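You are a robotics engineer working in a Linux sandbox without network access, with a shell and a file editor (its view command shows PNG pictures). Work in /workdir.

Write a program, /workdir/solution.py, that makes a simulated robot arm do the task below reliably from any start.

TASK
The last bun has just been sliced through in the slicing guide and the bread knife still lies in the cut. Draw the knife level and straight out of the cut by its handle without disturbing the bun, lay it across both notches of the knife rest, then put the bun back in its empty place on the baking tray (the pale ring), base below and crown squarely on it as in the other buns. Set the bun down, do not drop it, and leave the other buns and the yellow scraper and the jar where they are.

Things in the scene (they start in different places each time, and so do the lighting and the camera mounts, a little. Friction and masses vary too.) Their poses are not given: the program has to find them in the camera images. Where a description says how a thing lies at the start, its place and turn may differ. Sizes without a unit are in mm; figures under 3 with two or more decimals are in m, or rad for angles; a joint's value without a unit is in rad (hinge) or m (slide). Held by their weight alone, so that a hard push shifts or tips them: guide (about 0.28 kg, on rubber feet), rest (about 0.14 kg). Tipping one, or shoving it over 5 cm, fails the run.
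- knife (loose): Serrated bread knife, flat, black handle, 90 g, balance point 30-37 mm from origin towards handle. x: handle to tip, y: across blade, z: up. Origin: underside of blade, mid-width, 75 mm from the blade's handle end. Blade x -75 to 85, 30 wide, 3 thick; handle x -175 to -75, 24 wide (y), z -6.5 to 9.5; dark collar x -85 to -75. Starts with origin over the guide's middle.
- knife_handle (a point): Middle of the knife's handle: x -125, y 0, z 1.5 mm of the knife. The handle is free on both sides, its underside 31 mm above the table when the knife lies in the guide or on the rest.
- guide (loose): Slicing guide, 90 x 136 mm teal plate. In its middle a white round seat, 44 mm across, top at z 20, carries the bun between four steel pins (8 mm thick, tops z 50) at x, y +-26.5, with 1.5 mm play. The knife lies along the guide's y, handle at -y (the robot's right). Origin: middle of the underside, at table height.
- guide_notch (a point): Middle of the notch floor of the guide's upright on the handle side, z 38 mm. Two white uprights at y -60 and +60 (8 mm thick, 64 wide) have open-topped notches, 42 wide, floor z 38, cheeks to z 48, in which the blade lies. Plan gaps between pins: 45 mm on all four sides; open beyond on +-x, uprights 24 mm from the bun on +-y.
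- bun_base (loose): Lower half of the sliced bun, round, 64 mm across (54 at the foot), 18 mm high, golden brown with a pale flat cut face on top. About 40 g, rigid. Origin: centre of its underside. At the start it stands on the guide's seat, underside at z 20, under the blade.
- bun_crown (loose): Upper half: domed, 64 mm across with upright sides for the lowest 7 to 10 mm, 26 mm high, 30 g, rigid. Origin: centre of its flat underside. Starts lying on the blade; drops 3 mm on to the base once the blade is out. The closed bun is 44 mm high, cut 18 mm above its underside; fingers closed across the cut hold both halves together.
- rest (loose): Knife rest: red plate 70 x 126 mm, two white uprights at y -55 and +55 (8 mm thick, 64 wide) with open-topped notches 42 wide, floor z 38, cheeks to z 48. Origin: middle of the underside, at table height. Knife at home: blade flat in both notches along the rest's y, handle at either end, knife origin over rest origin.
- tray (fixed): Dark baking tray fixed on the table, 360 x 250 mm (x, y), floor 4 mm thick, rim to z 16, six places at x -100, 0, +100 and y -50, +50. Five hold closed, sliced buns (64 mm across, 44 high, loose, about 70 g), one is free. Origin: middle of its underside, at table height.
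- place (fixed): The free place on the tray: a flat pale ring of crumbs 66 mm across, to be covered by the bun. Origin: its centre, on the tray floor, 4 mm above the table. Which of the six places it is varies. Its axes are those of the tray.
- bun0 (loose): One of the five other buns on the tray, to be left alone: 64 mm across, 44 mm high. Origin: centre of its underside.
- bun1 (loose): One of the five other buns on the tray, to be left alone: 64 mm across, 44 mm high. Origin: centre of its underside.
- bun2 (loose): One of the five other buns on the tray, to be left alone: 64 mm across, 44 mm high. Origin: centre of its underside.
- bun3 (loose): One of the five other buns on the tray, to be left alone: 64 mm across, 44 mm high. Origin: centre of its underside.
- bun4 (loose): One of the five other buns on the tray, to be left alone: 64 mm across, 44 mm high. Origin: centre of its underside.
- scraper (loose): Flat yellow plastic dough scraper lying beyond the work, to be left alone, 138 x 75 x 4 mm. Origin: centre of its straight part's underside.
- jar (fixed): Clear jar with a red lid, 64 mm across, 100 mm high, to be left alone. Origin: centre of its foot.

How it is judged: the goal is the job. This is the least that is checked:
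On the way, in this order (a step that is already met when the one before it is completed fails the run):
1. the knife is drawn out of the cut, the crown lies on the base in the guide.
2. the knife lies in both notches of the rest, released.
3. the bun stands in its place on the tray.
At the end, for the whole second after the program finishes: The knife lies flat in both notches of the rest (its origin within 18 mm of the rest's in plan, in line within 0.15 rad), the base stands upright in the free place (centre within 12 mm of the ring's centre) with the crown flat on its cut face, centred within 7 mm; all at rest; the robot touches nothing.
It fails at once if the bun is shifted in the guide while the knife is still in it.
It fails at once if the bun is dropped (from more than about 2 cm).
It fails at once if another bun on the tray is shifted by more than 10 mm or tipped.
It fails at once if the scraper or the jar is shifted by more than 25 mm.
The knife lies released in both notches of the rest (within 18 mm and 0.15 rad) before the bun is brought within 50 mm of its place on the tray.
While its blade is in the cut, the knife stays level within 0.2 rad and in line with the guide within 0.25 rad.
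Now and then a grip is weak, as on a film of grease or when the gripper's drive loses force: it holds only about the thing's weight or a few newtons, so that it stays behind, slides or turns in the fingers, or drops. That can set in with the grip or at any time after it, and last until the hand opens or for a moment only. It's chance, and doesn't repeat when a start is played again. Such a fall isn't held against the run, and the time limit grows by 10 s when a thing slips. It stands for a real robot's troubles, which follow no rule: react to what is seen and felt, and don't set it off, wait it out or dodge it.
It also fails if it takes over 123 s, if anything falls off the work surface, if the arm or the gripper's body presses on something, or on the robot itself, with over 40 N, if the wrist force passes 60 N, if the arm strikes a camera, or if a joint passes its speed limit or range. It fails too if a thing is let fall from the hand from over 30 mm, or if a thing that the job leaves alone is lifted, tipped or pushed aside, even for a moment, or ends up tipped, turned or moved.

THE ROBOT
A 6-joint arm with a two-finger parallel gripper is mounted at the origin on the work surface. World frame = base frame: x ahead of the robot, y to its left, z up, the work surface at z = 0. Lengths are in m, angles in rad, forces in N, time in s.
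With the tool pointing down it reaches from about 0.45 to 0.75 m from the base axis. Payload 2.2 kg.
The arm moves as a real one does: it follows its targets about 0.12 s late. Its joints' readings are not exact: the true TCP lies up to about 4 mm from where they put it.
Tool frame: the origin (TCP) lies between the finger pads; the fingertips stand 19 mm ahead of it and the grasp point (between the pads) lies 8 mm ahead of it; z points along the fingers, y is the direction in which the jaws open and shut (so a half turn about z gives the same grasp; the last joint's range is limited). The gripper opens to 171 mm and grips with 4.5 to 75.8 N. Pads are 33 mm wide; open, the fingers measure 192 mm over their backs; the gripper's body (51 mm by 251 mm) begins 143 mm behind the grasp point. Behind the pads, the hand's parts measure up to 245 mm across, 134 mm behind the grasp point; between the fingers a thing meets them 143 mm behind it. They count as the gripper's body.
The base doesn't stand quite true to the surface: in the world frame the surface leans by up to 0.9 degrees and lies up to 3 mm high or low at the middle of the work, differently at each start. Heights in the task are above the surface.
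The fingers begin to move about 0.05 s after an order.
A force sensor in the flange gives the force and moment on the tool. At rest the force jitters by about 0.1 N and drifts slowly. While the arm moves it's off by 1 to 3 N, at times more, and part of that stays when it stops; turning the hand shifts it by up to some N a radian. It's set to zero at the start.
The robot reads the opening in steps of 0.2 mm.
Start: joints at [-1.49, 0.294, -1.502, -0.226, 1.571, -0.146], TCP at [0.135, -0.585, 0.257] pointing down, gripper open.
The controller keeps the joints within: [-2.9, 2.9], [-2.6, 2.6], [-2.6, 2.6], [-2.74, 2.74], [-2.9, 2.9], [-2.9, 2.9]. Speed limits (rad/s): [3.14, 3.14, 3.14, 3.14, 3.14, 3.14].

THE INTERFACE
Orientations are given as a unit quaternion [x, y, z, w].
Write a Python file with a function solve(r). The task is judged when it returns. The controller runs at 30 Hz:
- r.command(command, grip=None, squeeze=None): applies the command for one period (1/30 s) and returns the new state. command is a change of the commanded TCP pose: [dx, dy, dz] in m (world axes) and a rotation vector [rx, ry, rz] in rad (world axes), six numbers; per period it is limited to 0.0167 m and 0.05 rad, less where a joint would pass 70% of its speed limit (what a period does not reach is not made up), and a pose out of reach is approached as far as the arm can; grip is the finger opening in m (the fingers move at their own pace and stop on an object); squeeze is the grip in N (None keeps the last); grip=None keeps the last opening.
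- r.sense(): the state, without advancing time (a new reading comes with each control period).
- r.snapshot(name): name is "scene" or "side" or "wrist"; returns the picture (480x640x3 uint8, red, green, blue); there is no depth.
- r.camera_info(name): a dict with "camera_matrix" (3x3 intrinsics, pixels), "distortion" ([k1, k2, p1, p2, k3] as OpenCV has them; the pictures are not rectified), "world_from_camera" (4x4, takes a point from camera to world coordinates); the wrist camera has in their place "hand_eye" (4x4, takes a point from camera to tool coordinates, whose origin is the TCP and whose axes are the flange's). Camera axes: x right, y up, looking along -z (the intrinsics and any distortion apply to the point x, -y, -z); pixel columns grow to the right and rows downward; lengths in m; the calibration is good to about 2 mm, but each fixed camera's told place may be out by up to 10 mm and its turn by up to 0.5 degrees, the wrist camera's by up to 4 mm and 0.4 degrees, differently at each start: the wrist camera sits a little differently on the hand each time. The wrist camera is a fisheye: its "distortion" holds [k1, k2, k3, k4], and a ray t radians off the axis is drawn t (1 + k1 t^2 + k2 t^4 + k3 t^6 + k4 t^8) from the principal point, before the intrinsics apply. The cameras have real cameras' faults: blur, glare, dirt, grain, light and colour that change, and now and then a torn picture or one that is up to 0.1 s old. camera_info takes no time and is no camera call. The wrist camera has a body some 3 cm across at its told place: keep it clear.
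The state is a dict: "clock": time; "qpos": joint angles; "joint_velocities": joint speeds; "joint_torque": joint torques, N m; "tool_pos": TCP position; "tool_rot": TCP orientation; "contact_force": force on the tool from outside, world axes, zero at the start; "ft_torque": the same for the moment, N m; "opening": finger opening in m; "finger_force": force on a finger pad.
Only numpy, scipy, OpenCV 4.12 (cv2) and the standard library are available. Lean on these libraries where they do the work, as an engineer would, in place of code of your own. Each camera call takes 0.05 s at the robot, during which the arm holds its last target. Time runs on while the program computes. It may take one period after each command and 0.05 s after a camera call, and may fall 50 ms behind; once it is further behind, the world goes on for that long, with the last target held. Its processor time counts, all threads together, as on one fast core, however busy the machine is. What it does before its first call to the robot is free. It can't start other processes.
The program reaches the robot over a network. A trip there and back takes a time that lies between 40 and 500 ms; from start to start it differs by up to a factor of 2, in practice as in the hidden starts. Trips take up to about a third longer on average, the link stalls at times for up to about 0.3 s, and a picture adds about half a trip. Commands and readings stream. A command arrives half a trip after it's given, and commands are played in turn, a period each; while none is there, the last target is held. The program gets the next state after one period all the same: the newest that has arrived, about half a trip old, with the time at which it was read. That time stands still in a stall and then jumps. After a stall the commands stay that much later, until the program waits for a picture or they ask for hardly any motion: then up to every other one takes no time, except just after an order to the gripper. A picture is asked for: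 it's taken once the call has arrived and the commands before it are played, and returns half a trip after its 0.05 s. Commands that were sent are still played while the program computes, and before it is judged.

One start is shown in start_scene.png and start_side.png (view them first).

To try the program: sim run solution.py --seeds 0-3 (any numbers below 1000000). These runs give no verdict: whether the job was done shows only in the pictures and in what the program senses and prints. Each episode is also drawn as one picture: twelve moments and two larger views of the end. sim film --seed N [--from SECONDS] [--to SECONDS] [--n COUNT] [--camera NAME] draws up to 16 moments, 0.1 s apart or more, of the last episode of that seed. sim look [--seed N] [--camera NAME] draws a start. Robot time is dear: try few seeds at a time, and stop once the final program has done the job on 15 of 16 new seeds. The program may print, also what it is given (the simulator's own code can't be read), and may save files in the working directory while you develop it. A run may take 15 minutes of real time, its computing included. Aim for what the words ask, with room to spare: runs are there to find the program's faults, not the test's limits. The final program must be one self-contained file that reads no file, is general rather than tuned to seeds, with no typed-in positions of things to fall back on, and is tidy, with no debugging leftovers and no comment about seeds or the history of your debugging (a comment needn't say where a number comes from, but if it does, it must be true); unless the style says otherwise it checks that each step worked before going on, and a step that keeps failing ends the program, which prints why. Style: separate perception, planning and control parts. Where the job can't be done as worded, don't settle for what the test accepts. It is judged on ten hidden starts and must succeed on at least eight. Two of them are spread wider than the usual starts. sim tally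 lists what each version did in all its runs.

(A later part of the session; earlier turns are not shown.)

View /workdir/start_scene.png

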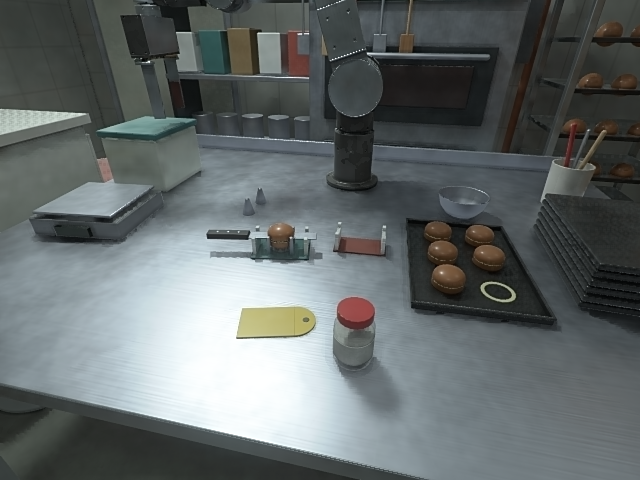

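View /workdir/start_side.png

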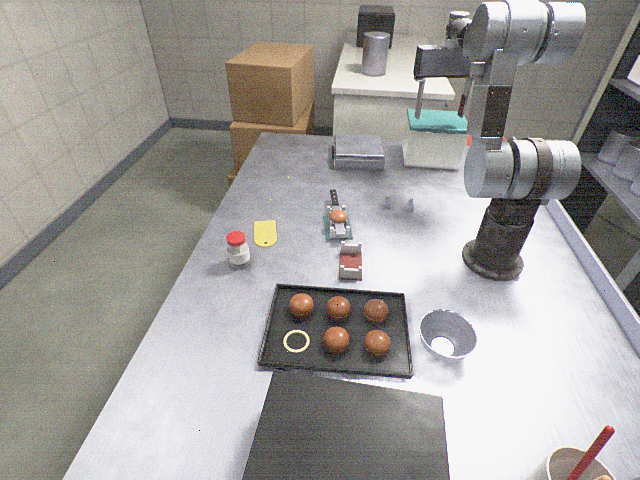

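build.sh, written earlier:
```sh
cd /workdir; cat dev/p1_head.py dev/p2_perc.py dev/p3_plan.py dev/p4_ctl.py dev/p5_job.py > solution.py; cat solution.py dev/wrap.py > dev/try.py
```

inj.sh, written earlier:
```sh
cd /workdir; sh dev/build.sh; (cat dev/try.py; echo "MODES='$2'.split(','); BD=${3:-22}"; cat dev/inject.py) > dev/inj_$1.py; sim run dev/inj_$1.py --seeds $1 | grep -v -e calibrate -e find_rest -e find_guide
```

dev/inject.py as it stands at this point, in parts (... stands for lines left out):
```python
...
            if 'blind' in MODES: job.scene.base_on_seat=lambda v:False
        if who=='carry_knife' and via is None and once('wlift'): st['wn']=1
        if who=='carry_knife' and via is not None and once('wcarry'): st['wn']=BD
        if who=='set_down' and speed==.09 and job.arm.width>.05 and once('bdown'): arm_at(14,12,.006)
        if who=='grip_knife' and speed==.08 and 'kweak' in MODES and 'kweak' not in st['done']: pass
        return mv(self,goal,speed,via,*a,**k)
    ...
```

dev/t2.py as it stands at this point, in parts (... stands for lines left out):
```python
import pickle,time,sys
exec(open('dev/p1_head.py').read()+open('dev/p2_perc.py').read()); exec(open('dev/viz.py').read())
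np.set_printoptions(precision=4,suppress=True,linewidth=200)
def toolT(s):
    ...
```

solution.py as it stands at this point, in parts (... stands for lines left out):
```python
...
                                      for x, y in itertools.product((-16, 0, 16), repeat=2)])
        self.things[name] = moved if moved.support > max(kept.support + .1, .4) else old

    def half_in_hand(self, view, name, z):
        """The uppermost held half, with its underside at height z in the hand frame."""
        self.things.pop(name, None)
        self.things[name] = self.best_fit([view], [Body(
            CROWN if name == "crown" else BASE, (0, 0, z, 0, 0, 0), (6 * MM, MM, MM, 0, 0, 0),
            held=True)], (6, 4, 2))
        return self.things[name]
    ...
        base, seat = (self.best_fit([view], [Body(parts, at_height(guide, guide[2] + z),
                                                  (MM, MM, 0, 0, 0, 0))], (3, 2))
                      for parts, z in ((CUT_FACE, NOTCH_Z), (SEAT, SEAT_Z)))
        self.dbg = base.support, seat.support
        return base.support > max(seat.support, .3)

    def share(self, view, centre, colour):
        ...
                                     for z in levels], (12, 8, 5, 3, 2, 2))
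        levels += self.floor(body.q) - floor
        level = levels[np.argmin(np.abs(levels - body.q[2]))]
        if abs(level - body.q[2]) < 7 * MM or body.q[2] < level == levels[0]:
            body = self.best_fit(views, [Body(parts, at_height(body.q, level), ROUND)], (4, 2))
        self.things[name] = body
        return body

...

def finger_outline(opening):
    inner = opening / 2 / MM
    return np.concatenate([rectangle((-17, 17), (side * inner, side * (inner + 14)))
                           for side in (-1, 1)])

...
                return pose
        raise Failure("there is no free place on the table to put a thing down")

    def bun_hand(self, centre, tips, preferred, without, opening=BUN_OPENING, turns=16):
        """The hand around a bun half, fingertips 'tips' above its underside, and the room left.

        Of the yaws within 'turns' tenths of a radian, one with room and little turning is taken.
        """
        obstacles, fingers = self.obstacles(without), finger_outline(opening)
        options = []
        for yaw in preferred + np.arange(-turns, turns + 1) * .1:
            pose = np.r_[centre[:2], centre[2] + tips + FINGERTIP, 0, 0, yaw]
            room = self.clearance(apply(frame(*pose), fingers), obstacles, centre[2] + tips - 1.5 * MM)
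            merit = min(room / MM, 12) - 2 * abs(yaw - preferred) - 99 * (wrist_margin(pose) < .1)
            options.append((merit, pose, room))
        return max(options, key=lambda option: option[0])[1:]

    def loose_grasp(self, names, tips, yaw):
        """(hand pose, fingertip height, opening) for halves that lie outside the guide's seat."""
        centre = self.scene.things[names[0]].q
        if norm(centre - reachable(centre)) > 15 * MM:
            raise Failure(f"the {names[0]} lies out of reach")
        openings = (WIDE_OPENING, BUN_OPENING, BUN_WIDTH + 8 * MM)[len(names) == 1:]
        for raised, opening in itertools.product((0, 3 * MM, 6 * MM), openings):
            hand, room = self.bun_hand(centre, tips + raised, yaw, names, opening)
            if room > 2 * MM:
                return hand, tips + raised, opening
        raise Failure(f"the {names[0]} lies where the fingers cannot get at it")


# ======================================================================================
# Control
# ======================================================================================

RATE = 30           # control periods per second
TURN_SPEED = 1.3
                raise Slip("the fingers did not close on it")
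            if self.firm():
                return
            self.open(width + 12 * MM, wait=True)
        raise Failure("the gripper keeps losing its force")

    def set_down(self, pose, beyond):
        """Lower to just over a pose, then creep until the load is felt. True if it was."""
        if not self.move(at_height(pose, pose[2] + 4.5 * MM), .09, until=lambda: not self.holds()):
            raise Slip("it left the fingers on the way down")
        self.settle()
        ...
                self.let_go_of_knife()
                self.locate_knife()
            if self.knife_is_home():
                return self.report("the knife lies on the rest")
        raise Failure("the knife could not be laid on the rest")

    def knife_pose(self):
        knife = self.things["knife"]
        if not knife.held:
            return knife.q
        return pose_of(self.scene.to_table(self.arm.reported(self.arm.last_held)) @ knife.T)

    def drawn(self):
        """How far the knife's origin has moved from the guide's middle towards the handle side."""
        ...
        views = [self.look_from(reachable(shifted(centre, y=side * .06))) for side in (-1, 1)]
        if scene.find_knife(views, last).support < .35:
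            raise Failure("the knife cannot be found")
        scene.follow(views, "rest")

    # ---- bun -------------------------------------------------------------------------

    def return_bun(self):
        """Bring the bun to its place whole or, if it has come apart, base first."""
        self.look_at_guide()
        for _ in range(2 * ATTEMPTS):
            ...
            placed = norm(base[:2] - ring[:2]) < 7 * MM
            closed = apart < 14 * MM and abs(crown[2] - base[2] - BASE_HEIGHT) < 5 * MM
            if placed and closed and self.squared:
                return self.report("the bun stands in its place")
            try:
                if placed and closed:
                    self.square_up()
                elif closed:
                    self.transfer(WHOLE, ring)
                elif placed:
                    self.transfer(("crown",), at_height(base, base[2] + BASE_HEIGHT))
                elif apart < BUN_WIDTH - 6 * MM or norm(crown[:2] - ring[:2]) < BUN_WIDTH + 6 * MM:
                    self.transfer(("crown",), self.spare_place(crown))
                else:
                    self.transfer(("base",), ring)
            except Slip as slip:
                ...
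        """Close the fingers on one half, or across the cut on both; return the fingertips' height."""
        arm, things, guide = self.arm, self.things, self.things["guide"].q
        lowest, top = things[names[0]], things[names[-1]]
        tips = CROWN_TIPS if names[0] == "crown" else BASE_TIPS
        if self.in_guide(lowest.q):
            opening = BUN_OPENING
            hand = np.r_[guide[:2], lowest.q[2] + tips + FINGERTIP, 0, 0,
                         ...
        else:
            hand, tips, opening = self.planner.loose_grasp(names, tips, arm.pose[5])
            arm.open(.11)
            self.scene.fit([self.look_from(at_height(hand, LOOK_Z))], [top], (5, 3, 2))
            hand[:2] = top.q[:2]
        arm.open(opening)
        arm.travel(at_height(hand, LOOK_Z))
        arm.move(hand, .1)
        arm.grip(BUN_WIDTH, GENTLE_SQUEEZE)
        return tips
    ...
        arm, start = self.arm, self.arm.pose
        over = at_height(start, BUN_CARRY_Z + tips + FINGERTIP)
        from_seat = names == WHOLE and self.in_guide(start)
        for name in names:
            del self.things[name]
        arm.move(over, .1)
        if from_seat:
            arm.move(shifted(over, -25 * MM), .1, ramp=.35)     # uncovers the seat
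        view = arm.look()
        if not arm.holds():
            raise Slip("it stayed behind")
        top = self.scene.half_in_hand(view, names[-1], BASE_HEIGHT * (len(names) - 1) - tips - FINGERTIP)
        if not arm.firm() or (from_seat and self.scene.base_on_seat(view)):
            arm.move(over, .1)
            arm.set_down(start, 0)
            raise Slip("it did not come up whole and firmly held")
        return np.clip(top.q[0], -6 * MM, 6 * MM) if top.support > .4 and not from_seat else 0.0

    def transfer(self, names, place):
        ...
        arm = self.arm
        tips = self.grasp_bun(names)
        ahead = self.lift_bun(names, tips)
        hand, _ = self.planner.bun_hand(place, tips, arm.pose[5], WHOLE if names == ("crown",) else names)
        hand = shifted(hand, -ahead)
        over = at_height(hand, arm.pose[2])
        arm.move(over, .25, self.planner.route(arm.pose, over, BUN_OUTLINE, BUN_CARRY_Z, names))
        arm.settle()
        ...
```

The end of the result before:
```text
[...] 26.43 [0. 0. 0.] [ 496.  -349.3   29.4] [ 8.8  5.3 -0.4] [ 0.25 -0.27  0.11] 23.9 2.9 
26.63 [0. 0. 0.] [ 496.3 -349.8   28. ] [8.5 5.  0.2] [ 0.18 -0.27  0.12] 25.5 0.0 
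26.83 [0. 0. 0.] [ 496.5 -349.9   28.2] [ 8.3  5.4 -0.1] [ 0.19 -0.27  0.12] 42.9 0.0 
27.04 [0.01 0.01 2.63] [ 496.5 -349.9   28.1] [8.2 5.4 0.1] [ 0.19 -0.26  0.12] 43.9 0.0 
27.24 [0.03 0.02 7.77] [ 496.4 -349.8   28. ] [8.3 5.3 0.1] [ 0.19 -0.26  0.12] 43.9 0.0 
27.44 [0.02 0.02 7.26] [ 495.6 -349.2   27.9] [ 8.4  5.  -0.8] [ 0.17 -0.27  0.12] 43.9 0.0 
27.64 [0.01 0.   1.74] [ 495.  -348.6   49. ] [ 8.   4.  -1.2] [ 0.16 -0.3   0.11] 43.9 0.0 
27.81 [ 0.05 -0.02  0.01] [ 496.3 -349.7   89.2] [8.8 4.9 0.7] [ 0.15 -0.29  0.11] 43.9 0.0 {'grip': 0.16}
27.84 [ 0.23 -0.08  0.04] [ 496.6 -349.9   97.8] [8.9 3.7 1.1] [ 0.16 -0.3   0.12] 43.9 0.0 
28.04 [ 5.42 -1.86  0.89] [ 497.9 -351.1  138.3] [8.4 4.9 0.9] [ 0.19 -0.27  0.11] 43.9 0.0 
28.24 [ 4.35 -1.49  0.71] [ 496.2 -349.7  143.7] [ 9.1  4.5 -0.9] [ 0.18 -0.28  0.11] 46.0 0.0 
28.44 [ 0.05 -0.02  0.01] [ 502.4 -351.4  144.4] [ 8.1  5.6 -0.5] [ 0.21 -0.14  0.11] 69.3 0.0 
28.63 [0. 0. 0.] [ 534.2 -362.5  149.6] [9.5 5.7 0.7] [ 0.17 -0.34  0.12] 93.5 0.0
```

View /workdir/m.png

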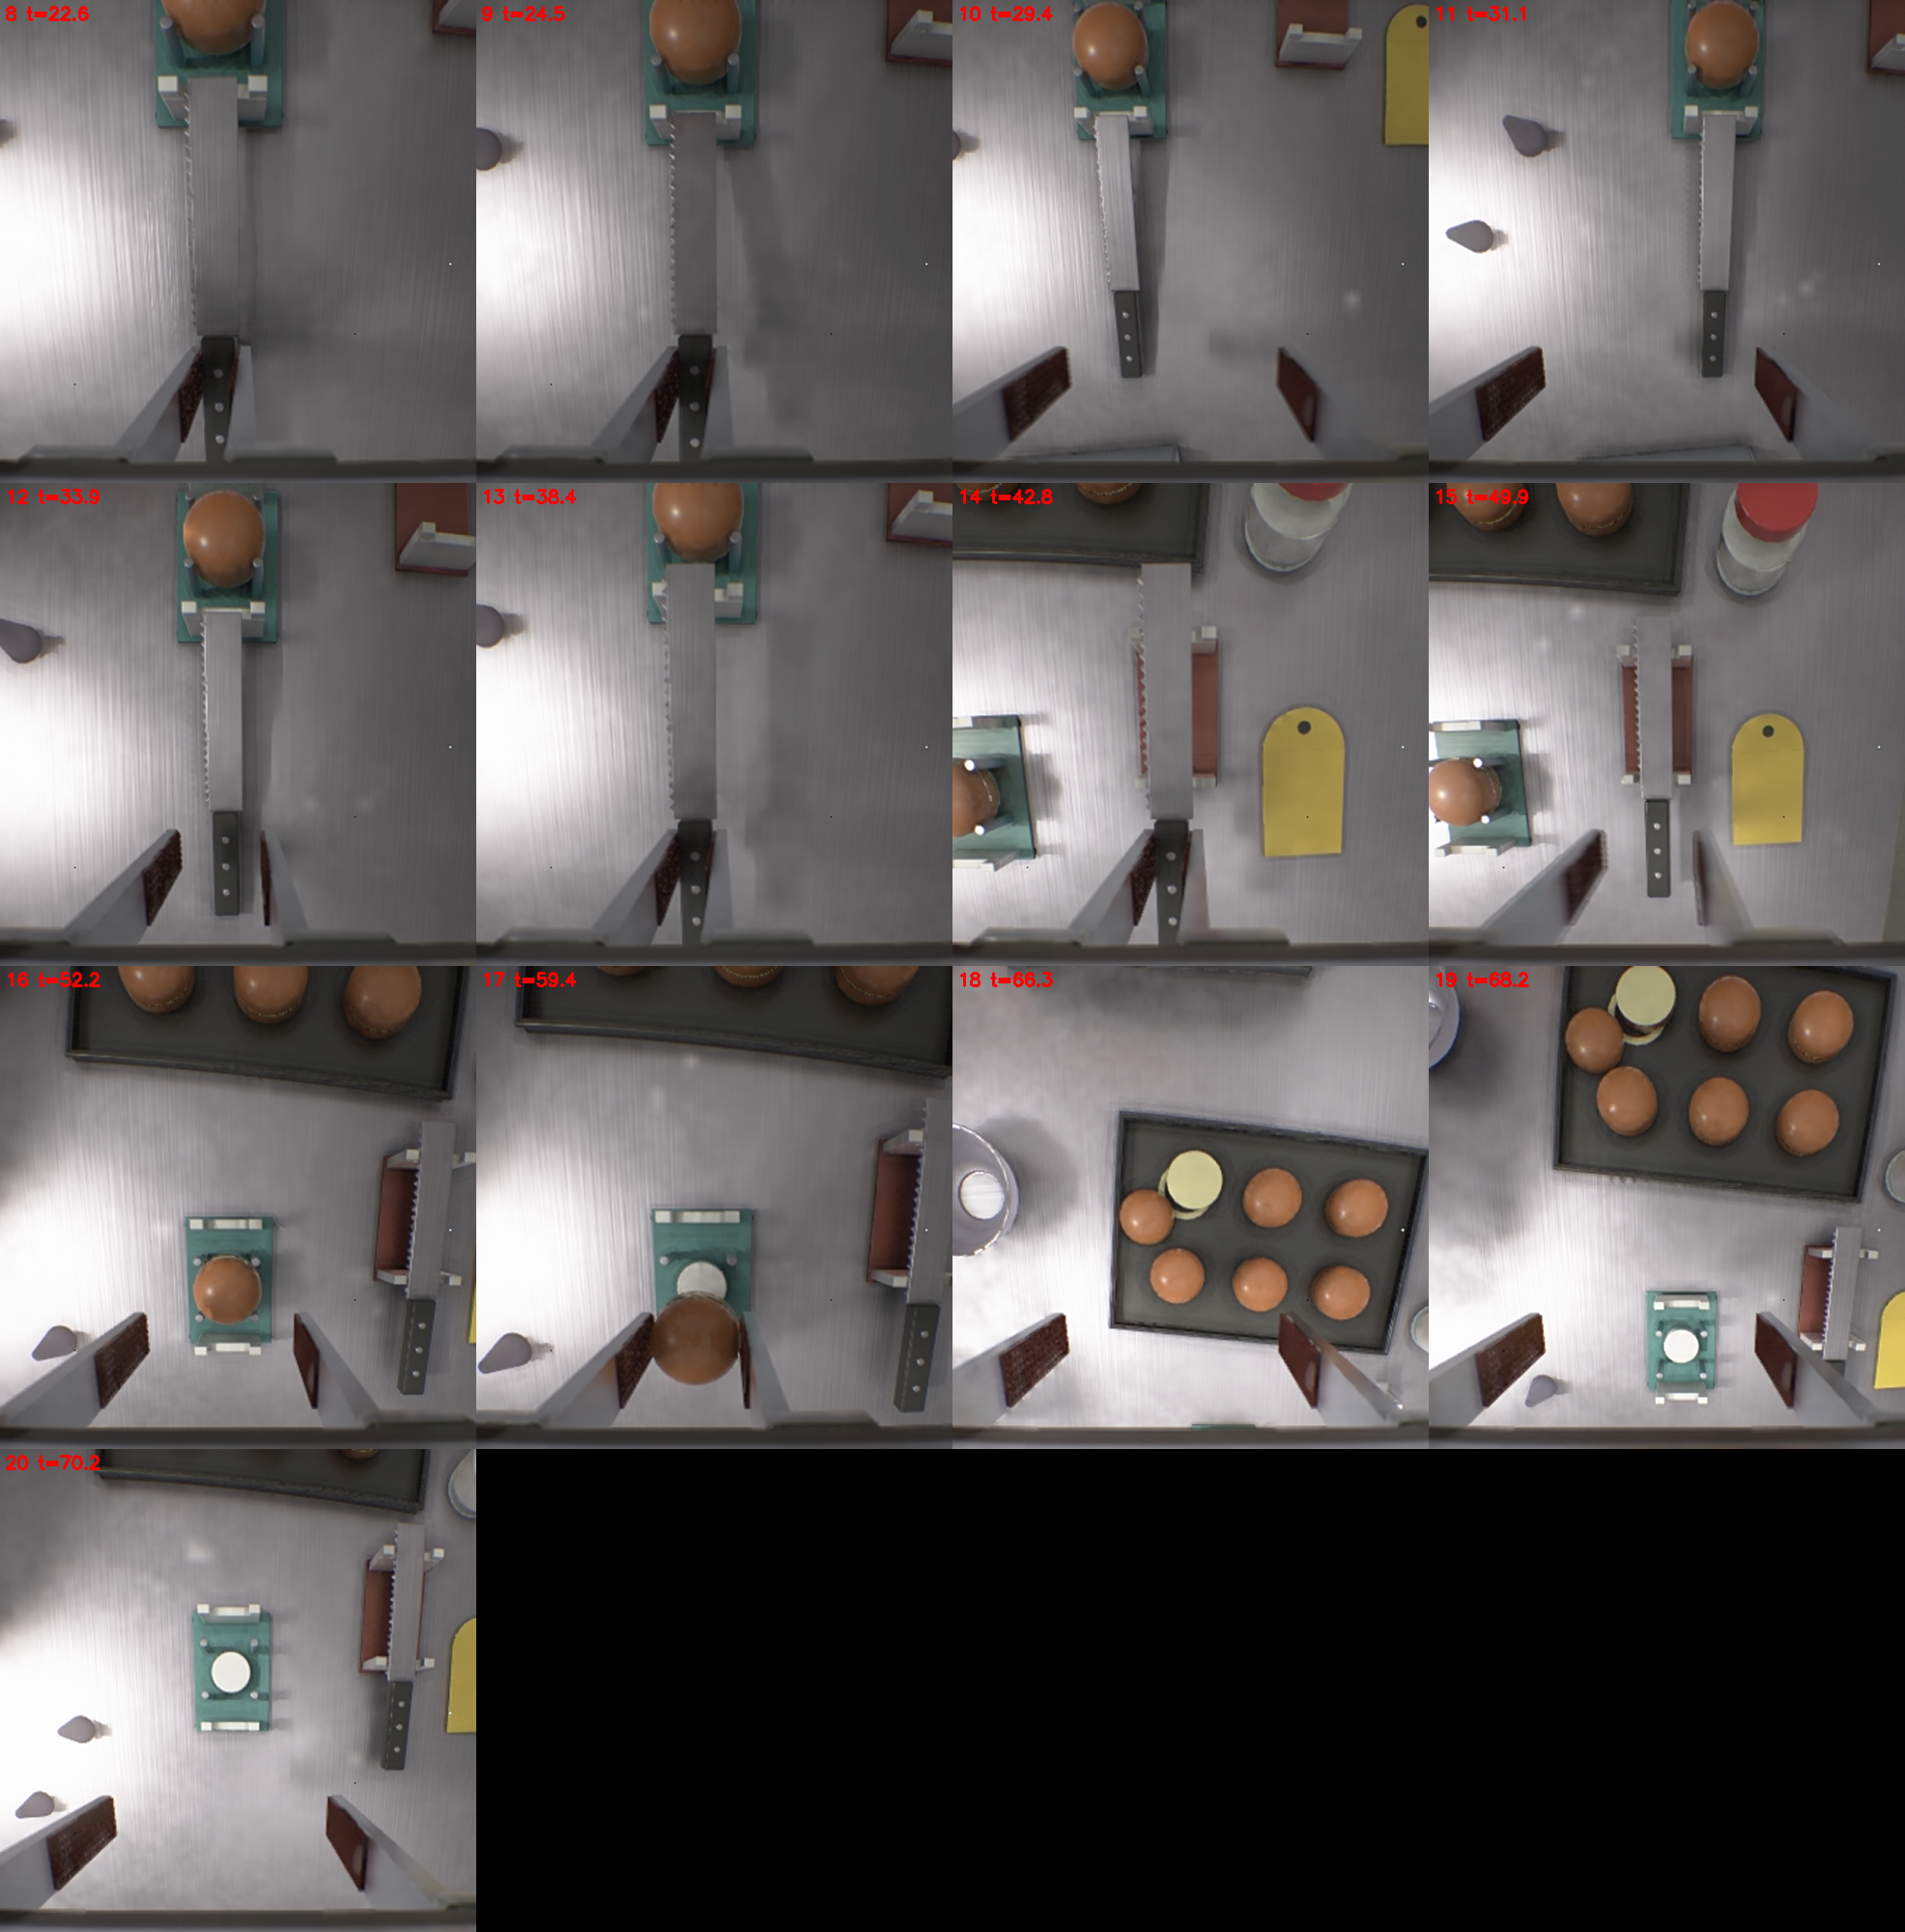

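```bash
cd /workdir; python3 - <<'E'
def sub(p,*pairs):
    s=open(p).read()
    for a,b in pairs:
        assert a in s,(p,a); s=s.replace(a,b)
    open(p,'w').write(s)
sub('dev/p4_ctl.py',("4.5 * MM), .09,","4.5 * MM), .05,"))
sub('dev/inject.py',("speed==.09","speed==.05"))
sub('dev/p2_perc.py',("        self.dbg = base.support, seat.support\n",""),
('''        if abs(level - body.q[2]) < 7 * MM or body.q[2] < level == levels[0]:
            body = self.best_fit(views, [Body(parts, at_height(body.q, level), ROUND)], (4, 2))
''','''        standing = self.best_fit(views, [Body(parts, at_height(body.q, level), ROUND)], (6, 4, 2))
        error = body.q[2] - level
        if abs(error) < 6 * MM or body.q[2] < levels[0] or (
                abs(error) < 10 * MM and standing.support > body.support - .1):
            body = standing
'''))
s=open('dev/p3_plan.py').read()
a=s.index('    def loose_grasp')
s=s[:a]+'''    def loose_grasp(self, names, tips, yaw):
        """(hand pose, fingertip height, opening) for halves that do not stand on the guide's seat.

        In a tight spot the jaws open less, take the half off the middle of the pads, or higher.
        """
        centre = self.scene.things[names[0]].q
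        if norm(centre - reachable(centre)) > 15 * MM:
            raise Failure(f"the {names[0]} lies out of reach")
        openings = (BUN_OPENING, BUN_WIDTH + 7 * MM) if len(names) == 1 else (WIDE_OPENING, BUN_OPENING)
        for raised, opening, ahead in itertools.product((0, 3 * MM), openings, (0, 8 * MM, -8 * MM)):
            hand, room = self.bun_hand(centre, tips + raised, yaw, names, opening, ahead=ahead)
            if room > 1.5 * MM:
                return hand, tips + raised, opening
        raise Failure(f"the {names[0]} lies where the fingers cannot get at it")


'''
open('dev/p3_plan.py','w').write(s)
sub('dev/p3_plan.py',("opening=BUN_OPENING, turns=16):","opening=BUN_OPENING, turns=16, ahead=0):"),
("            pose = np.r_[centre[:2], centre[2] + tips + FINGERTIP, 0, 0, yaw]\n","            pose = shifted(np.r_[centre[:2], centre[2] + tips + FINGERTIP, 0, 0, yaw], -ahead)\n"),
("side * (inner + 14)","side * (inner + 12)"),
("        Of the yaws within 'turns' tenths of a radian, one with room and little turning is taken.\n","        Of the yaws within 'turns' tenths of a radian, one with room and little turning is taken.\n        The half sits 'ahead' of the middle of the pads.\n"))
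sub('dev/p2_perc.py',('''    def half_in_hand(self, view, name, z):
        """The uppermost held half, with its underside at height z in the hand frame."""''','''    def half_in_hand(self, view, name, x, z):
        """The uppermost held half, expected with its underside at (x, 0, z) in the hand frame."""'''),("(0, 0, z, 0, 0, 0), (6","(x, 0, z, 0, 0, 0), (6"))
sub('dev/p5_job.py',('''        return pose_of(self.scene.to_table(self.arm.reported(self.arm.last_held)) @ knife.T)
''','''        hand = self.arm.target if self.arm.holds() else self.arm.reported(self.arm.last_held)
        return pose_of(self.scene.to_table(hand) @ knife.T)
'''),
('''    def knife_pose(self):
''','''    def knife_pose(self):
        """Where the knife is in the table frame or, once lost, where it left the fingers."""
'''),
('''        scene.follow(views, "rest")
''','''        for name in ("guide", "rest"):
            scene.follow(views, name)
'''),
('''            self.scene.fit([self.look_from(at_height(hand, LOOK_Z))], [top], (5, 3, 2))
            hand[:2] = top.q[:2]
''','''            self.scene.fit([self.look_from(at_height(hand, LOOK_Z))], [top], (5, 3, 2))
            for name in names:
                things[name] = Body(things[name].parts, at_height(top.q, things[name].q[2]), ROUND)
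            hand, tips, opening = self.planner.loose_grasp(names, usual_tips, arm.pose[5])
'''),
('''        tips = CROWN_TIPS if names[0] == "crown" else BASE_TIPS
''','''        tips = usual_tips = CROWN_TIPS if names[0] == "crown" else BASE_TIPS
'''),
('''        for name in names:
            del self.things[name]
''','''        ahead = apply(inv(frame(*start)), self.things[names[0]].q[:3])[0]
        for name in names:
            del self.things[name]
'''),
('''        top = self.scene.half_in_hand(view, names[-1], BASE_HEIGHT * (len(names) - 1) - tips - FINGERTIP)
''','''        underside = BASE_HEIGHT * (len(names) - 1) - tips - FINGERTIP
        top = self.scene.half_in_hand(view, names[-1], ahead, underside)
'''),
("        return np.clip(top.q[0], -6 * MM, 6 * MM) if top.support > .4 and not from_seat else 0.0","        return top.q[0] if top.support > .4 and not from_seat else ahead"),
('''        hand, _ = self.planner.bun_hand(place, tips, arm.pose[5], WHOLE if names == ("crown",) else names)
        hand = shifted(hand, -ahead)
''','''        beneath = WHOLE if names == ("crown",) else names
        hand, _ = self.planner.bun_hand(place, tips, arm.pose[5], beneath, ahead=ahead)
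'''),
('''                elif placed:
                    self.transfer(("crown",), at_height(base, base[2] + BASE_HEIGHT))
                elif apart < BUN_WIDTH - 6 * MM or norm(crown[:2] - ring[:2]) < BUN_WIDTH + 6 * MM:
                    self.transfer(("crown",), self.spare_place(crown))
''','''                elif apart < BUN_WIDTH - 10 * MM:      # the crown lies askew on the base
                    self.transfer(("crown",), self.spare_place(crown))
                elif placed or norm(crown[:2] - ring[:2]) < BUN_WIDTH + 6 * MM:
                    self.transfer(("crown",), at_height(base, base[2] + BASE_HEIGHT))
'''),
('''Bring the bun to its place whole or, if it has come apart, base first.''','''Bring the bun to its place, putting it together again if it comes apart on the way.'''),
('''                return self.report("the bun stands in its place")''','''                off = norm(crown[:2] - ring[:2]) / MM
                return self.report(f"the bun stands in its place, {off:.1f} mm off the ring's centre")'''),
('''                return self.report("the knife lies on the rest")''','''                off = norm(self.things["knife"].q[:2] - self.things["rest"].q[:2]) / MM
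                return self.report(f"the knife lies on the rest, {off:.1f} mm off its middle")'''),
)
sub('dev/p4_ctl.py',('''            self.open(width + 12 * MM, wait=True)
''','''            print("the grip feels weak; opening and gripping again")
            self.open(width + 10 * MM, wait=True)
'''))
E
sh dev/build.sh; awk 'length>100{print FILENAME": "FNR": "length}' solution.py; python3 -m pyflakes solution.py; wc solution.py; sed -n '/^# Planning/,$p' solution.py | head -420
```

```bash
cd /workdir; sh dev/inj.sh 100 wcarry,bdown 18
```

```text
solution.py: 475: 101
solution.py: 575: 101
solution.py: 582: 101
solution.py: 584: 103
solution.py: 652: 102
solution.py: 727: 106
solution.py: 937: 102
solution.py: 964: 106
solution.py: 978: 103
solution.py: 991: 104
solution.py: 992: 101
solution.py: 1382: 103
solution.py: 1403: 101
solution.py: 1426: 102
solution.py: 1465: 101
solution.py: 1476: 102
solution.py: 1554: 101
 1621  9763 80236 solution.py
# Planning
# ======================================================================================

REACH = (0.41, 0.79)        # distances from the base axis at which the hand can point down
OVERVIEW = np.array([.47, 0, .28, 0, 0, 0])     # the wrist camera sees the whole reach from here
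TRAVEL_Z = 140 * MM         # TCP height at which the empty fingers clear the jar
LOOK_Z = 132 * MM           # TCP height for close looks
KNIFE_CARRY_Z = 80 * MM     # of the blade; the fingers then clear the bun in the guide
BUN_CARRY_Z = 64 * MM       # of the bun's underside; it then clears pins, knife and other buns
DRAW_LIFT = 1.5 * MM        # keeps the blade off the notches and the bun's base
DRAW_LENGTH = 138 * MM      # the tip is then clear of the bun, and still over the near notch
KNIFE_OPENING = 44 * MM
BUN_OPENING = 80 * MM
WIDE_OPENING = 90 * MM      # for a bun whose halves may not be in line
BASE_TIPS = 6.5 * MM        # height of the fingertips above the underside of what they grip
CROWN_TIPS = 2.5 * MM


class Footprint:
    """A rounded rectangle in plan, with the height of what stands on it."""

    def __init__(self, pose, half_x, half_y, radius, height):
        self.back = inv(frame(pose[0], pose[1], yaw=pose[5]))
        self.half = np.array([half_x, half_y]) * MM
        self.radius, self.height = radius * MM, height * MM

    def distance(self, points):
        beyond = np.abs(points[..., :2] @ self.back[:2, :2].T + self.back[:2, 3]) - self.half
        return norm(np.maximum(beyond, 0), axis=-1) + np.minimum(beyond.max(-1), 0) - self.radius


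def rectangle(xs, ys):
    """Points every 5 mm or less on the border of a rectangle given in mm."""
    along_x, along_y = (np.linspace(*span, int(np.ptp(span) / 5) + 2) for span in (xs, ys))
    return np.array([(x, y, 0) for x in along_x for y in ys]
                    + [(x, y, 0) for x in xs for y in along_y]) * MM


def finger_outline(opening):
    inner = opening / 2 / MM
    return np.concatenate([rectangle((-17, 17), (side * inner, side * (inner + 12)))
                           for side in (-1, 1)])


HANDLE_OUTLINE = rectangle((-175, -75), (-12, 12))
BLADE_OUTLINE = rectangle((-75, 85), (-15, 15))
KNIFE_OUTLINE = np.concatenate([HANDLE_OUTLINE, BLADE_OUTLINE])
BUN_OUTLINE = np.concatenate([turned([(32, 0)], sides=12).points, finger_outline(BUN_WIDTH)[::5]])
SPARE_OUTLINE = turned([(56, 0)]).points


def reachable(pose):
    """The pose, moved radially as far as needed to be within the arm's reach."""
    radius = norm(pose[:2])
    return np.r_[np.array(pose[:2]) * np.clip(radius, *REACH) / radius, pose[2:]]


def wrist_margin(pose):
    """How far the last joint is from its limits; the arm's plane lies 87 mm beside the TCP."""
    first_joint = np.arctan2(pose[1], pose[0]) - np.arcsin(.087 / norm(pose[:2]))
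    return min(2.9 - abs(first_joint - pose[5]), np.pi - abs(pose[5]))


def viewpoint(target, yaw, z=LOOK_Z, ahead=65 * MM):
    """A hand pose from which the wrist camera looks down on a point, clear of the fingers."""
    return reachable(shifted(np.array([target[0], target[1], z, 0, 0, yaw]), -ahead))


def hand_for(thing_pose, in_hand):
    """The hand pose that brings a held thing to a pose."""
    return pose_of(frame(*thing_pose) @ inv(frame(*in_hand)))


def bezier(start, via, goal, share):
    share = np.asarray(share)[..., None]
    return (1 - share) ** 2 * start + 2 * share * (1 - share) * via + share ** 2 * goal


class Planner:
    """Chooses grasps, places and routes from what the scene holds."""

    def __init__(self, scene):
        self.scene = scene

    def obstacles(self, without=()):
        things, tray = self.scene.things, self.scene.tray
        guide, rest = things["guide"].q, things["rest"].q
        found = {
            "guide": [Footprint(guide, 45, 68, 0, 8), Footprint(guide, 0, 0, 22, 20)]
            + [Footprint(shifted(guide, y=y * MM), 32, 4, 0, 48) for y in (-60, 60)]
            + [Footprint(shifted(guide, x * MM, y * MM), 0, 0, 4, 50)
               for x in (-26.5, 26.5) for y in (-26.5, 26.5)],
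            "rest": [Footprint(rest, 35, 63, 0, 6)]
            + [Footprint(shifted(rest, y=y * MM), 32, 4, 0, 48) for y in (-55, 55)],
            "tray": [Footprint(tray, 180, 125, 0, 4)]
            + [Footprint(shifted(tray, x=x * MM), 3, 125, 0, 16) for x in (-177, 177)]
            + [Footprint(shifted(tray, y=y * MM), 180, 3, 0, 16) for y in (-122, 122)],
            "scraper": [Footprint(self.scene.scraper, 40, 72, 0, 4)],
            "jar": [Footprint(things["jar"].q, 0, 0, 36, 100)]}
        for name, body in things.items():
            if body.parts in (BUN, BASE, CROWN) and not body.held:
                top = apply(body.T, body.parts[0].points)[:, 2].max()
                found[name] = [Footprint(body.q, 0, 0, 32, top / MM)]
            elif body.parts is KNIFE and not body.held:
                found[name] = [Footprint(shifted(body.q, -45 * MM), 130, 15, 0, 48)]
        return [print_ for name in found if name not in without for print_ in found[name]]

    @staticmethod
    def clearance(points, obstacles, above=0.0):
        """The least distance in plan from the points to any obstacle that rises over 'above'."""
        return min([1.0] + [o.distance(points).min() for o in obstacles if o.height > above])

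    def route(self, start, goal, outline, underside, without):
        """The control point of a curve for carrying: short, and over bare table where it can be."""
        obstacles = self.obstacles(without)
        best = None
        for dx, dy in itertools.product(np.linspace(-.21, .21, 7), repeat=2):
            via = (start + goal) / 2 + (dx, dy, 0, 0, 0, 0)
            poses = bezier(start, via, goal, np.linspace(0, 1, 17))
            plan = (poses[:, 0] + 1j * poses[:, 1])[:, None] + np.outer(
                np.exp(1j * poses[:, 5]), outline[:, 0] + 1j * outline[:, 1])
            points = np.stack([plan.real, plan.imag], -1)
            cost = norm(np.diff(poses[:, :2], axis=0), axis=1).sum() + .3 * np.hypot(dx, dy)
            radii = norm(poses[:, :2], axis=1)
            cost += 50 * np.abs(radii - np.clip(radii, *REACH)).max()
            covering = np.zeros(len(poses), bool)
            for obstacle in obstacles:
                gaps = obstacle.distance(points).min(1)
                covering |= gaps < 0
                if obstacle.height > underside - 8 * MM:
                    cost += 50 * np.maximum(25 * MM - gaps, 0).sum()
            cost += .3 * covering.mean()
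            if best is None or cost < best[0]:
                best = cost, via
        return best[1]

    def knife_grasp(self):
        """A hand pose on the handle: near the balance point, wherever the fingers have room."""
        knife, obstacles = self.scene.things["knife"].q, self.obstacles(["knife"])
        options = []
        for x in (-102, -115, -130, -150):
            hand = shifted(knife, x * MM, 0, 5.5 * MM)
            hand[3:] = 0, np.clip(knife[4], -.2, .2), wrap(knife[5])
            points = apply(frame(*hand), finger_outline(KNIFE_OPENING))
            floor = max([0] + [o.height for o in obstacles if o.distance(points).min() < 3 * MM])
            lift = max(floor + FINGERTIP + 3 * MM + 17 * MM * abs(hand[4]) - hand[2], 0)
            options.append((lift - .08 * x * MM, lift, at_height(hand, hand[2] + lift)))
        _, lift, hand = min(options, key=lambda option: option[0])
        if lift > 14 * MM or wrist_margin(hand) < .02:
            raise Failure("the knife lies where the fingers cannot get at its handle")
        return hand

    def knife_home(self, in_hand):
        """The knife's pose on the rest: centred if there is room, the handle at the freer end."""
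        things = self.scene.things
        obstacles = self.obstacles(["rest", "knife"])
        # The knife must also leave room for the fingers at the guide and at the free place.
        obstacles += [Footprint(things["guide"].q, 54, 18, 0, 50),
                      Footprint(things["ring"].q, 0, 0, 36, 50)]
        fingers = apply(inv(frame(*in_hand)), finger_outline(KNIFE_OPENING - 6 * MM))
        outline = np.concatenate([KNIFE_OUTLINE, fingers])
        best = None
        for end, along, across, turn in itertools.product(
                (-1, 1), (0, 5, 10), (0, -2.5, 2.5), (0, -.045, .045)):
            if across and turn:
                continue
            rest = things["rest"].q
            heading = wrap(rest[5] + end * np.pi / 2)
            pose = shifted(np.r_[rest[:2], rest[2] + NOTCH_Z, 0, 0, heading], along * MM, across * MM)
            pose[5] += turn
            hand = hand_for(pose, in_hand)
            room = self.clearance(apply(frame(*pose), outline), obstacles, 20 * MM)
            cost = (max(8 - room / MM, 0) + .15 * along + .5 * abs(across) + 28 * abs(turn)
                    + .2 * abs(heading - self.scene.things["guide"].q[5] - np.pi / 2)
                    + norm(hand - reachable(hand)) / MM / 3 + 99 * (wrist_margin(hand) < .05))
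            if best is None or cost < best[0]:
                best = cost, room, pose
        if best[1] < 0:
            raise Failure("there is no room for the knife's handle at either end of the rest")
        return best[2]

    def free_spot(self, hand, outline, without, blade=None):
        """The nearest hand pose, backwards for choice, with bare table under the outline.

        A knife's blade, given apart, may come to lie on the guide or the rest.
        """
        obstacles = self.obstacles(without)
        delicate = self.obstacles([*without, "guide", "rest"])
        steps = sorted(itertools.product(np.arange(-15, 16) * .02, repeat=2),
                       key=lambda s: np.hypot(s[0] * (1 if s[0] < 0 else 3), s[1] * 2))
        for x, y in steps:
            pose = shifted(np.r_[hand[:3], 0, 0, hand[5]], x, y)
            points = apply(frame(*pose), outline)
            if (REACH[0] < norm(pose[:2]) < REACH[1] and pose[0] > REACH[0] - .06
                    and self.clearance(points, obstacles) > 14 * MM
                    and (blade is None or self.clearance(apply(frame(*pose), blade), delicate) > 8 * MM)):
                return pose
        raise Failure("there is no free place on the table to put a thing down")

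    def bun_hand(self, centre, tips, preferred, without, opening=BUN_OPENING, turns=16, ahead=0):
        """The hand around a bun half, fingertips 'tips' above its underside, and the room left.

        Of the yaws within 'turns' tenths of a radian, one with room and little turning is taken.
        The half sits 'ahead' of the middle of the pads.
        """
        obstacles, fingers = self.obstacles(without), finger_outline(opening)
        options = []
        for yaw in preferred + np.arange(-turns, turns + 1) * .1:
            pose = shifted(np.r_[centre[:2], centre[2] + tips + FINGERTIP, 0, 0, yaw], -ahead)
            room = self.clearance(apply(frame(*pose), fingers), obstacles, centre[2] + tips - 1.5 * MM)
            merit = min(room / MM, 12) - 2 * abs(yaw - preferred) - 99 * (wrist_margin(pose) < .1)
            options.append((merit, pose, room))
        return max(options, key=lambda option: option[0])[1:]

    def loose_grasp(self, names, tips, yaw):
        """(hand pose, fingertip height, opening) for halves that do not stand on the guide's seat.

        In a tight spot the jaws open less, take the half off the middle of the pads, or higher.
        """
        centre = self.scene.things[names[0]].q
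        if norm(centre - reachable(centre)) > 15 * MM:
            raise Failure(f"the {names[0]} lies out of reach")
        openings = (BUN_OPENING, BUN_WIDTH + 7 * MM) if len(names) == 1 else (WIDE_OPENING, BUN_OPENING)
        for raised, opening, ahead in itertools.product((0, 3 * MM), openings, (0, 8 * MM, -8 * MM)):
            hand, room = self.bun_hand(centre, tips + raised, yaw, names, opening, ahead=ahead)
            if room > 1.5 * MM:
                return hand, tips + raised, opening
        raise Failure(f"the {names[0]} lies where the fingers cannot get at it")


# ======================================================================================
# Control
# ======================================================================================

RATE = 30           # control periods per second
TURN_SPEED = 1.3


class Slip(Exception):
    """The thing did not stay in the fingers as it was gripped."""


class Arm:
    """Smooth motions of the hand in the table frame, the gripper, and pictures."""

    def __init__(self, robot, scene):
        self.robot, self.scene = robot, scene
        self.cameras = {name: robot.camera_info(name) for name in ("scene", "side", "wrist")}
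        self.state = robot.sense()
        self.target = self.reported()       # the commanded pose, 4x4 in the world frame
        self.orders = {}
        self.force = 0.0                    # the grip force last ordered
        self.width = 0.0                    # of the thing last gripped
        self.last_held = self.state         # the last reading at which it was in the fingers

    def reported(self, state=None):
        """The hand's 4x4 world pose according to a reading, the newest if none is given."""
        state = state or self.state
        T = np.eye(4)
        T[:3, :3] = Rotation.from_quat(state["tool_rot"]).as_matrix()
        T[:3, 3] = state["tool_pos"]
        return T @ FLIP

    @property
    def pose(self):
        return pose_of(self.scene.to_table(self.target))

    def step(self, target=None):
        """Command one period, towards a 4x4 world pose or standing still."""
        change = np.zeros(6)
        if target is not None:
            change[:3] = target[:3, 3] - self.target[:3, 3]
            change[3:] = Rotation.from_matrix(target[:3, :3] @ self.target[:3, :3].T).as_rotvec()
            self.target = target
        self.state = self.robot.command(change, **self.orders)
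        self.orders = {}
        if self.holds():
            self.last_held = self.state

    def hold(self, seconds):
        for _ in range(round(seconds * RATE)):
            self.step()

    def move(self, goal, speed=.35, via=None, ramp=.5, until=None):
        """Go to a pose, straight or on the curve with control point 'via', with soft ends.

        If 'until' comes true on the way, the hand brakes there and False is returned.
        """
        start, goal = pose_of(self.target), self.scene.to_arm(goal)
        via = (start + goal) / 2 if via is None else self.scene.to_arm(via)
        length = 2 * max(norm(via[:3] - start[:3]), norm(goal[:3] - via[:3]))
        periods = int(RATE * max(length / speed, norm(goal[3:] - start[3:]) / TURN_SPEED)) + 1
        steps = np.convolve(np.ones(periods), np.hanning(int(ramp * RATE) + 2)[1:-1])
        share, pace = 0.0, 1.0
        for step in steps / steps.sum():
            if pace < 1 or (until and until()):
                pace -= 1 / 8
            if pace <= 0:
                break
            share += step * pace
            self.step(frame(*bezier(start, via, goal, share)))
        return pace == 1

    def travel(self, goal):
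        """Move the empty hand to a pose, above everything on the table and within reach."""
        start = self.pose
        if norm(goal[:2] - start[:2]) < 15 * MM and abs(goal[5] - start[5]) < .3:
            return self.move(goal, .25)
        if start[2] < TRAVEL_Z - 15 * MM:
            start = at_height(start, TRAVEL_Z)
            self.move(start, .25, ramp=.35)
        over = at_height(goal, max(goal[2], TRAVEL_Z))
        middle = (start + over) / 2
        self.move(over, via=2 * reachable(middle) - middle)
        if goal[2] < over[2]:
            self.move(goal, .25, ramp=.35)

    def still(self, within=.012):
        return np.abs(self.state["joint_velocities"]).max() < within

    def settle(self):
        """Wait until the readings show the hand at rest at its target."""
        for _ in range(int(1.5 * RATE)):
            self.step()
            if self.still() and norm(self.reported()[:3, 3] - self.target[:3, 3]) < 1.5 * MM:
                break

    def look(self, camera="wrist"):
        """A picture with the hand at rest. Later motions start from where it really is."""
        if camera != "wrist":
            return View(self.robot.snapshot(camera), self.cameras[camera])
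        for _ in range(3):
            self.hold(.35)
            picture = self.robot.snapshot(camera)
            self.state = self.robot.sense()
            if self.still(.03):
                break
        self.target = self.reported()
        return View(picture, self.cameras[camera], self.reported(), self.state["opening"])

    def open(self, opening, wait=False):
        self.orders["grip"] = opening
        for _ in range(2 * RATE * wait):
            self.step()
            if self.state["opening"] > opening - 2 * MM:
                break

    def squeeze(self, force):
        self.orders["squeeze"] = self.force = force

    def close(self, force):
        """Shut the fingers and wait until they have stopped.

        They are sent only a little past the thing's width, so that they still straddle it if it
        slips out under the hand.
        """
        self.squeeze(force)
        self.orders["grip"] = self.width - 4 * MM
        before = self.state
        for _ in range(3 * RATE):
            self.step()
            stopped = self.state["finger_force"] > 0 or self.state["opening"] < self.width - 3 * MM
            if not stopped or abs(self.state["opening"] - before["opening"]) > .5 * MM:
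                before = self.state
            elif self.state["clock"] - before["clock"] > .25:
                break

    def holds(self):
        return -2.5 * MM < self.state["opening"] - self.width < 4 * MM

    def firm(self):
        """Whether the fingers are on the thing and press with about the force ordered."""
        return self.holds() and self.state["finger_force"] > .85 * self.force

    def grip(self, width, force):
        """Close on a thing that lies safely; a grip that feels weak is taken afresh."""
        self.width = width
        self.hold(.2)
        for _ in range(3):
            self.close(force)
            if not self.holds():
                raise Slip("the fingers did not close on it")
            if self.firm():
                return
            print("the grip feels weak; opening and gripping again")
            self.open(width + 10 * MM, wait=True)
        raise Failure("the gripper keeps losing its force")

    def set_down(self, pose, beyond):
        """Lower to just over a pose, then creep until the load is felt. True if it was."""
        if not self.move(at_height(pose, pose[2] + 4.5 * MM), .05, until=lambda: not self.holds()):
            raise Slip("it left the fingers on the way down")
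        self.settle()
        forces = []
        for _ in range(6):
            self.step()
            forces.append(self.state["contact_force"][2])
        free = np.mean(forces)
        here = self.pose
        heights = np.r_[np.arange(here[2], pose[2] - beyond, -3.5 * MM / RATE),
                        np.full(int(.9 * RATE), pose[2] - beyond)]
        for z in heights:
            self.step(frame(*self.scene.to_arm(at_height(here, z))))
            forces.append(self.state["contact_force"][2])
            if np.mean(forces[-3:]) - free > 2.0:
                touch = self.scene.to_table(self.reported())[2, 3]
                self.move(at_height(here, max(touch, z)), .02, ramp=.15)
                return True
        return False


# ======================================================================================
# The job
# ======================================================================================

KNIFE_SQUEEZE = 45.0
GENTLE_SQUEEZE = 14.0
BALANCED = 30 * MM      # drawn less than this, the knife still lies safely in the guide
ATTEMPTS = 4
WHOLE = ("base", "crown")
```

```text
seed 100: ran (66.86 s, 3.59 s of it while the program computed)
  peaks (forces smoothed over 0.04 s; joint_speed as a share of its limit): {'wrist_N': 10.18, 'joint_speed': 0.4}
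  printed:
          ring [0.685 0.19  0.   ] 0.94 rest [ 0.479 -0.02  -0.097] 0.72 knife [ 0.625 -0.     2.073] 0.72 guide [ 0.625 -0.     0.499] 0.68
     12.8 s  found the guide, the knife, the rest and the free place
        18.0 close 0.0238 45.0
        20.1 knife_in_hand [-0.3646  0.4276 -1.8452  0.     15.6799  4.4422] 0.73
        23.9 knife_in_hand [ 0.1267  0.5834  0.1174  0.     -0.3713  5.0411] 0.68
     23.9 s  the knife is out of the cut
        26.0 knife_in_hand [ 0.128   0.5455  0.1441  0.     -0.4704  4.066 ] 0.68
        WEAK 26.925
        true force 3.009764738380909
        30.5 knife_in_hand [-10.5862   0.4711 -42.8814   0.     432.9769   3.409 ] 0.78
     30.5 s  knife: it has turned or slid in the fingers; letting go to grip it afresh
        37.6 find_knife [ 0.4979 -0.0408  0.0029  0.      0.04    1.3238] 0.60
        37.6 knife_is_home False [ 0.0226 -0.0173  0.0028  0.      0.04    1.4241] 0.60 0.13
        43.8 close 0.0239 5.2
    the grip feels weak; opening and gripping again
        45.4 close 0.0239 2.1
    the grip feels weak; opening and gripping again
        47.0 close 0.0238 45.0
        49.3 knife_in_hand [-0.4622  0.3645  0.1021  0.     -0.3938  2.9203] 0.57
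        51.5 knife_in_hand [-0.4366  0.281   0.1114  0.     -0.4357  2.4309] 0.59
        58.2 set_down False dz -7.0
        65.0 find_knife [ 0.5587 -0.0716  0.0031  0.      0.04    0.0607] 0.20
     65.0 s  stopping: the knife cannot be found
    record 225692
seed 100 drawn, picture: /workdir/pics/film_23_100.png
1 run
```

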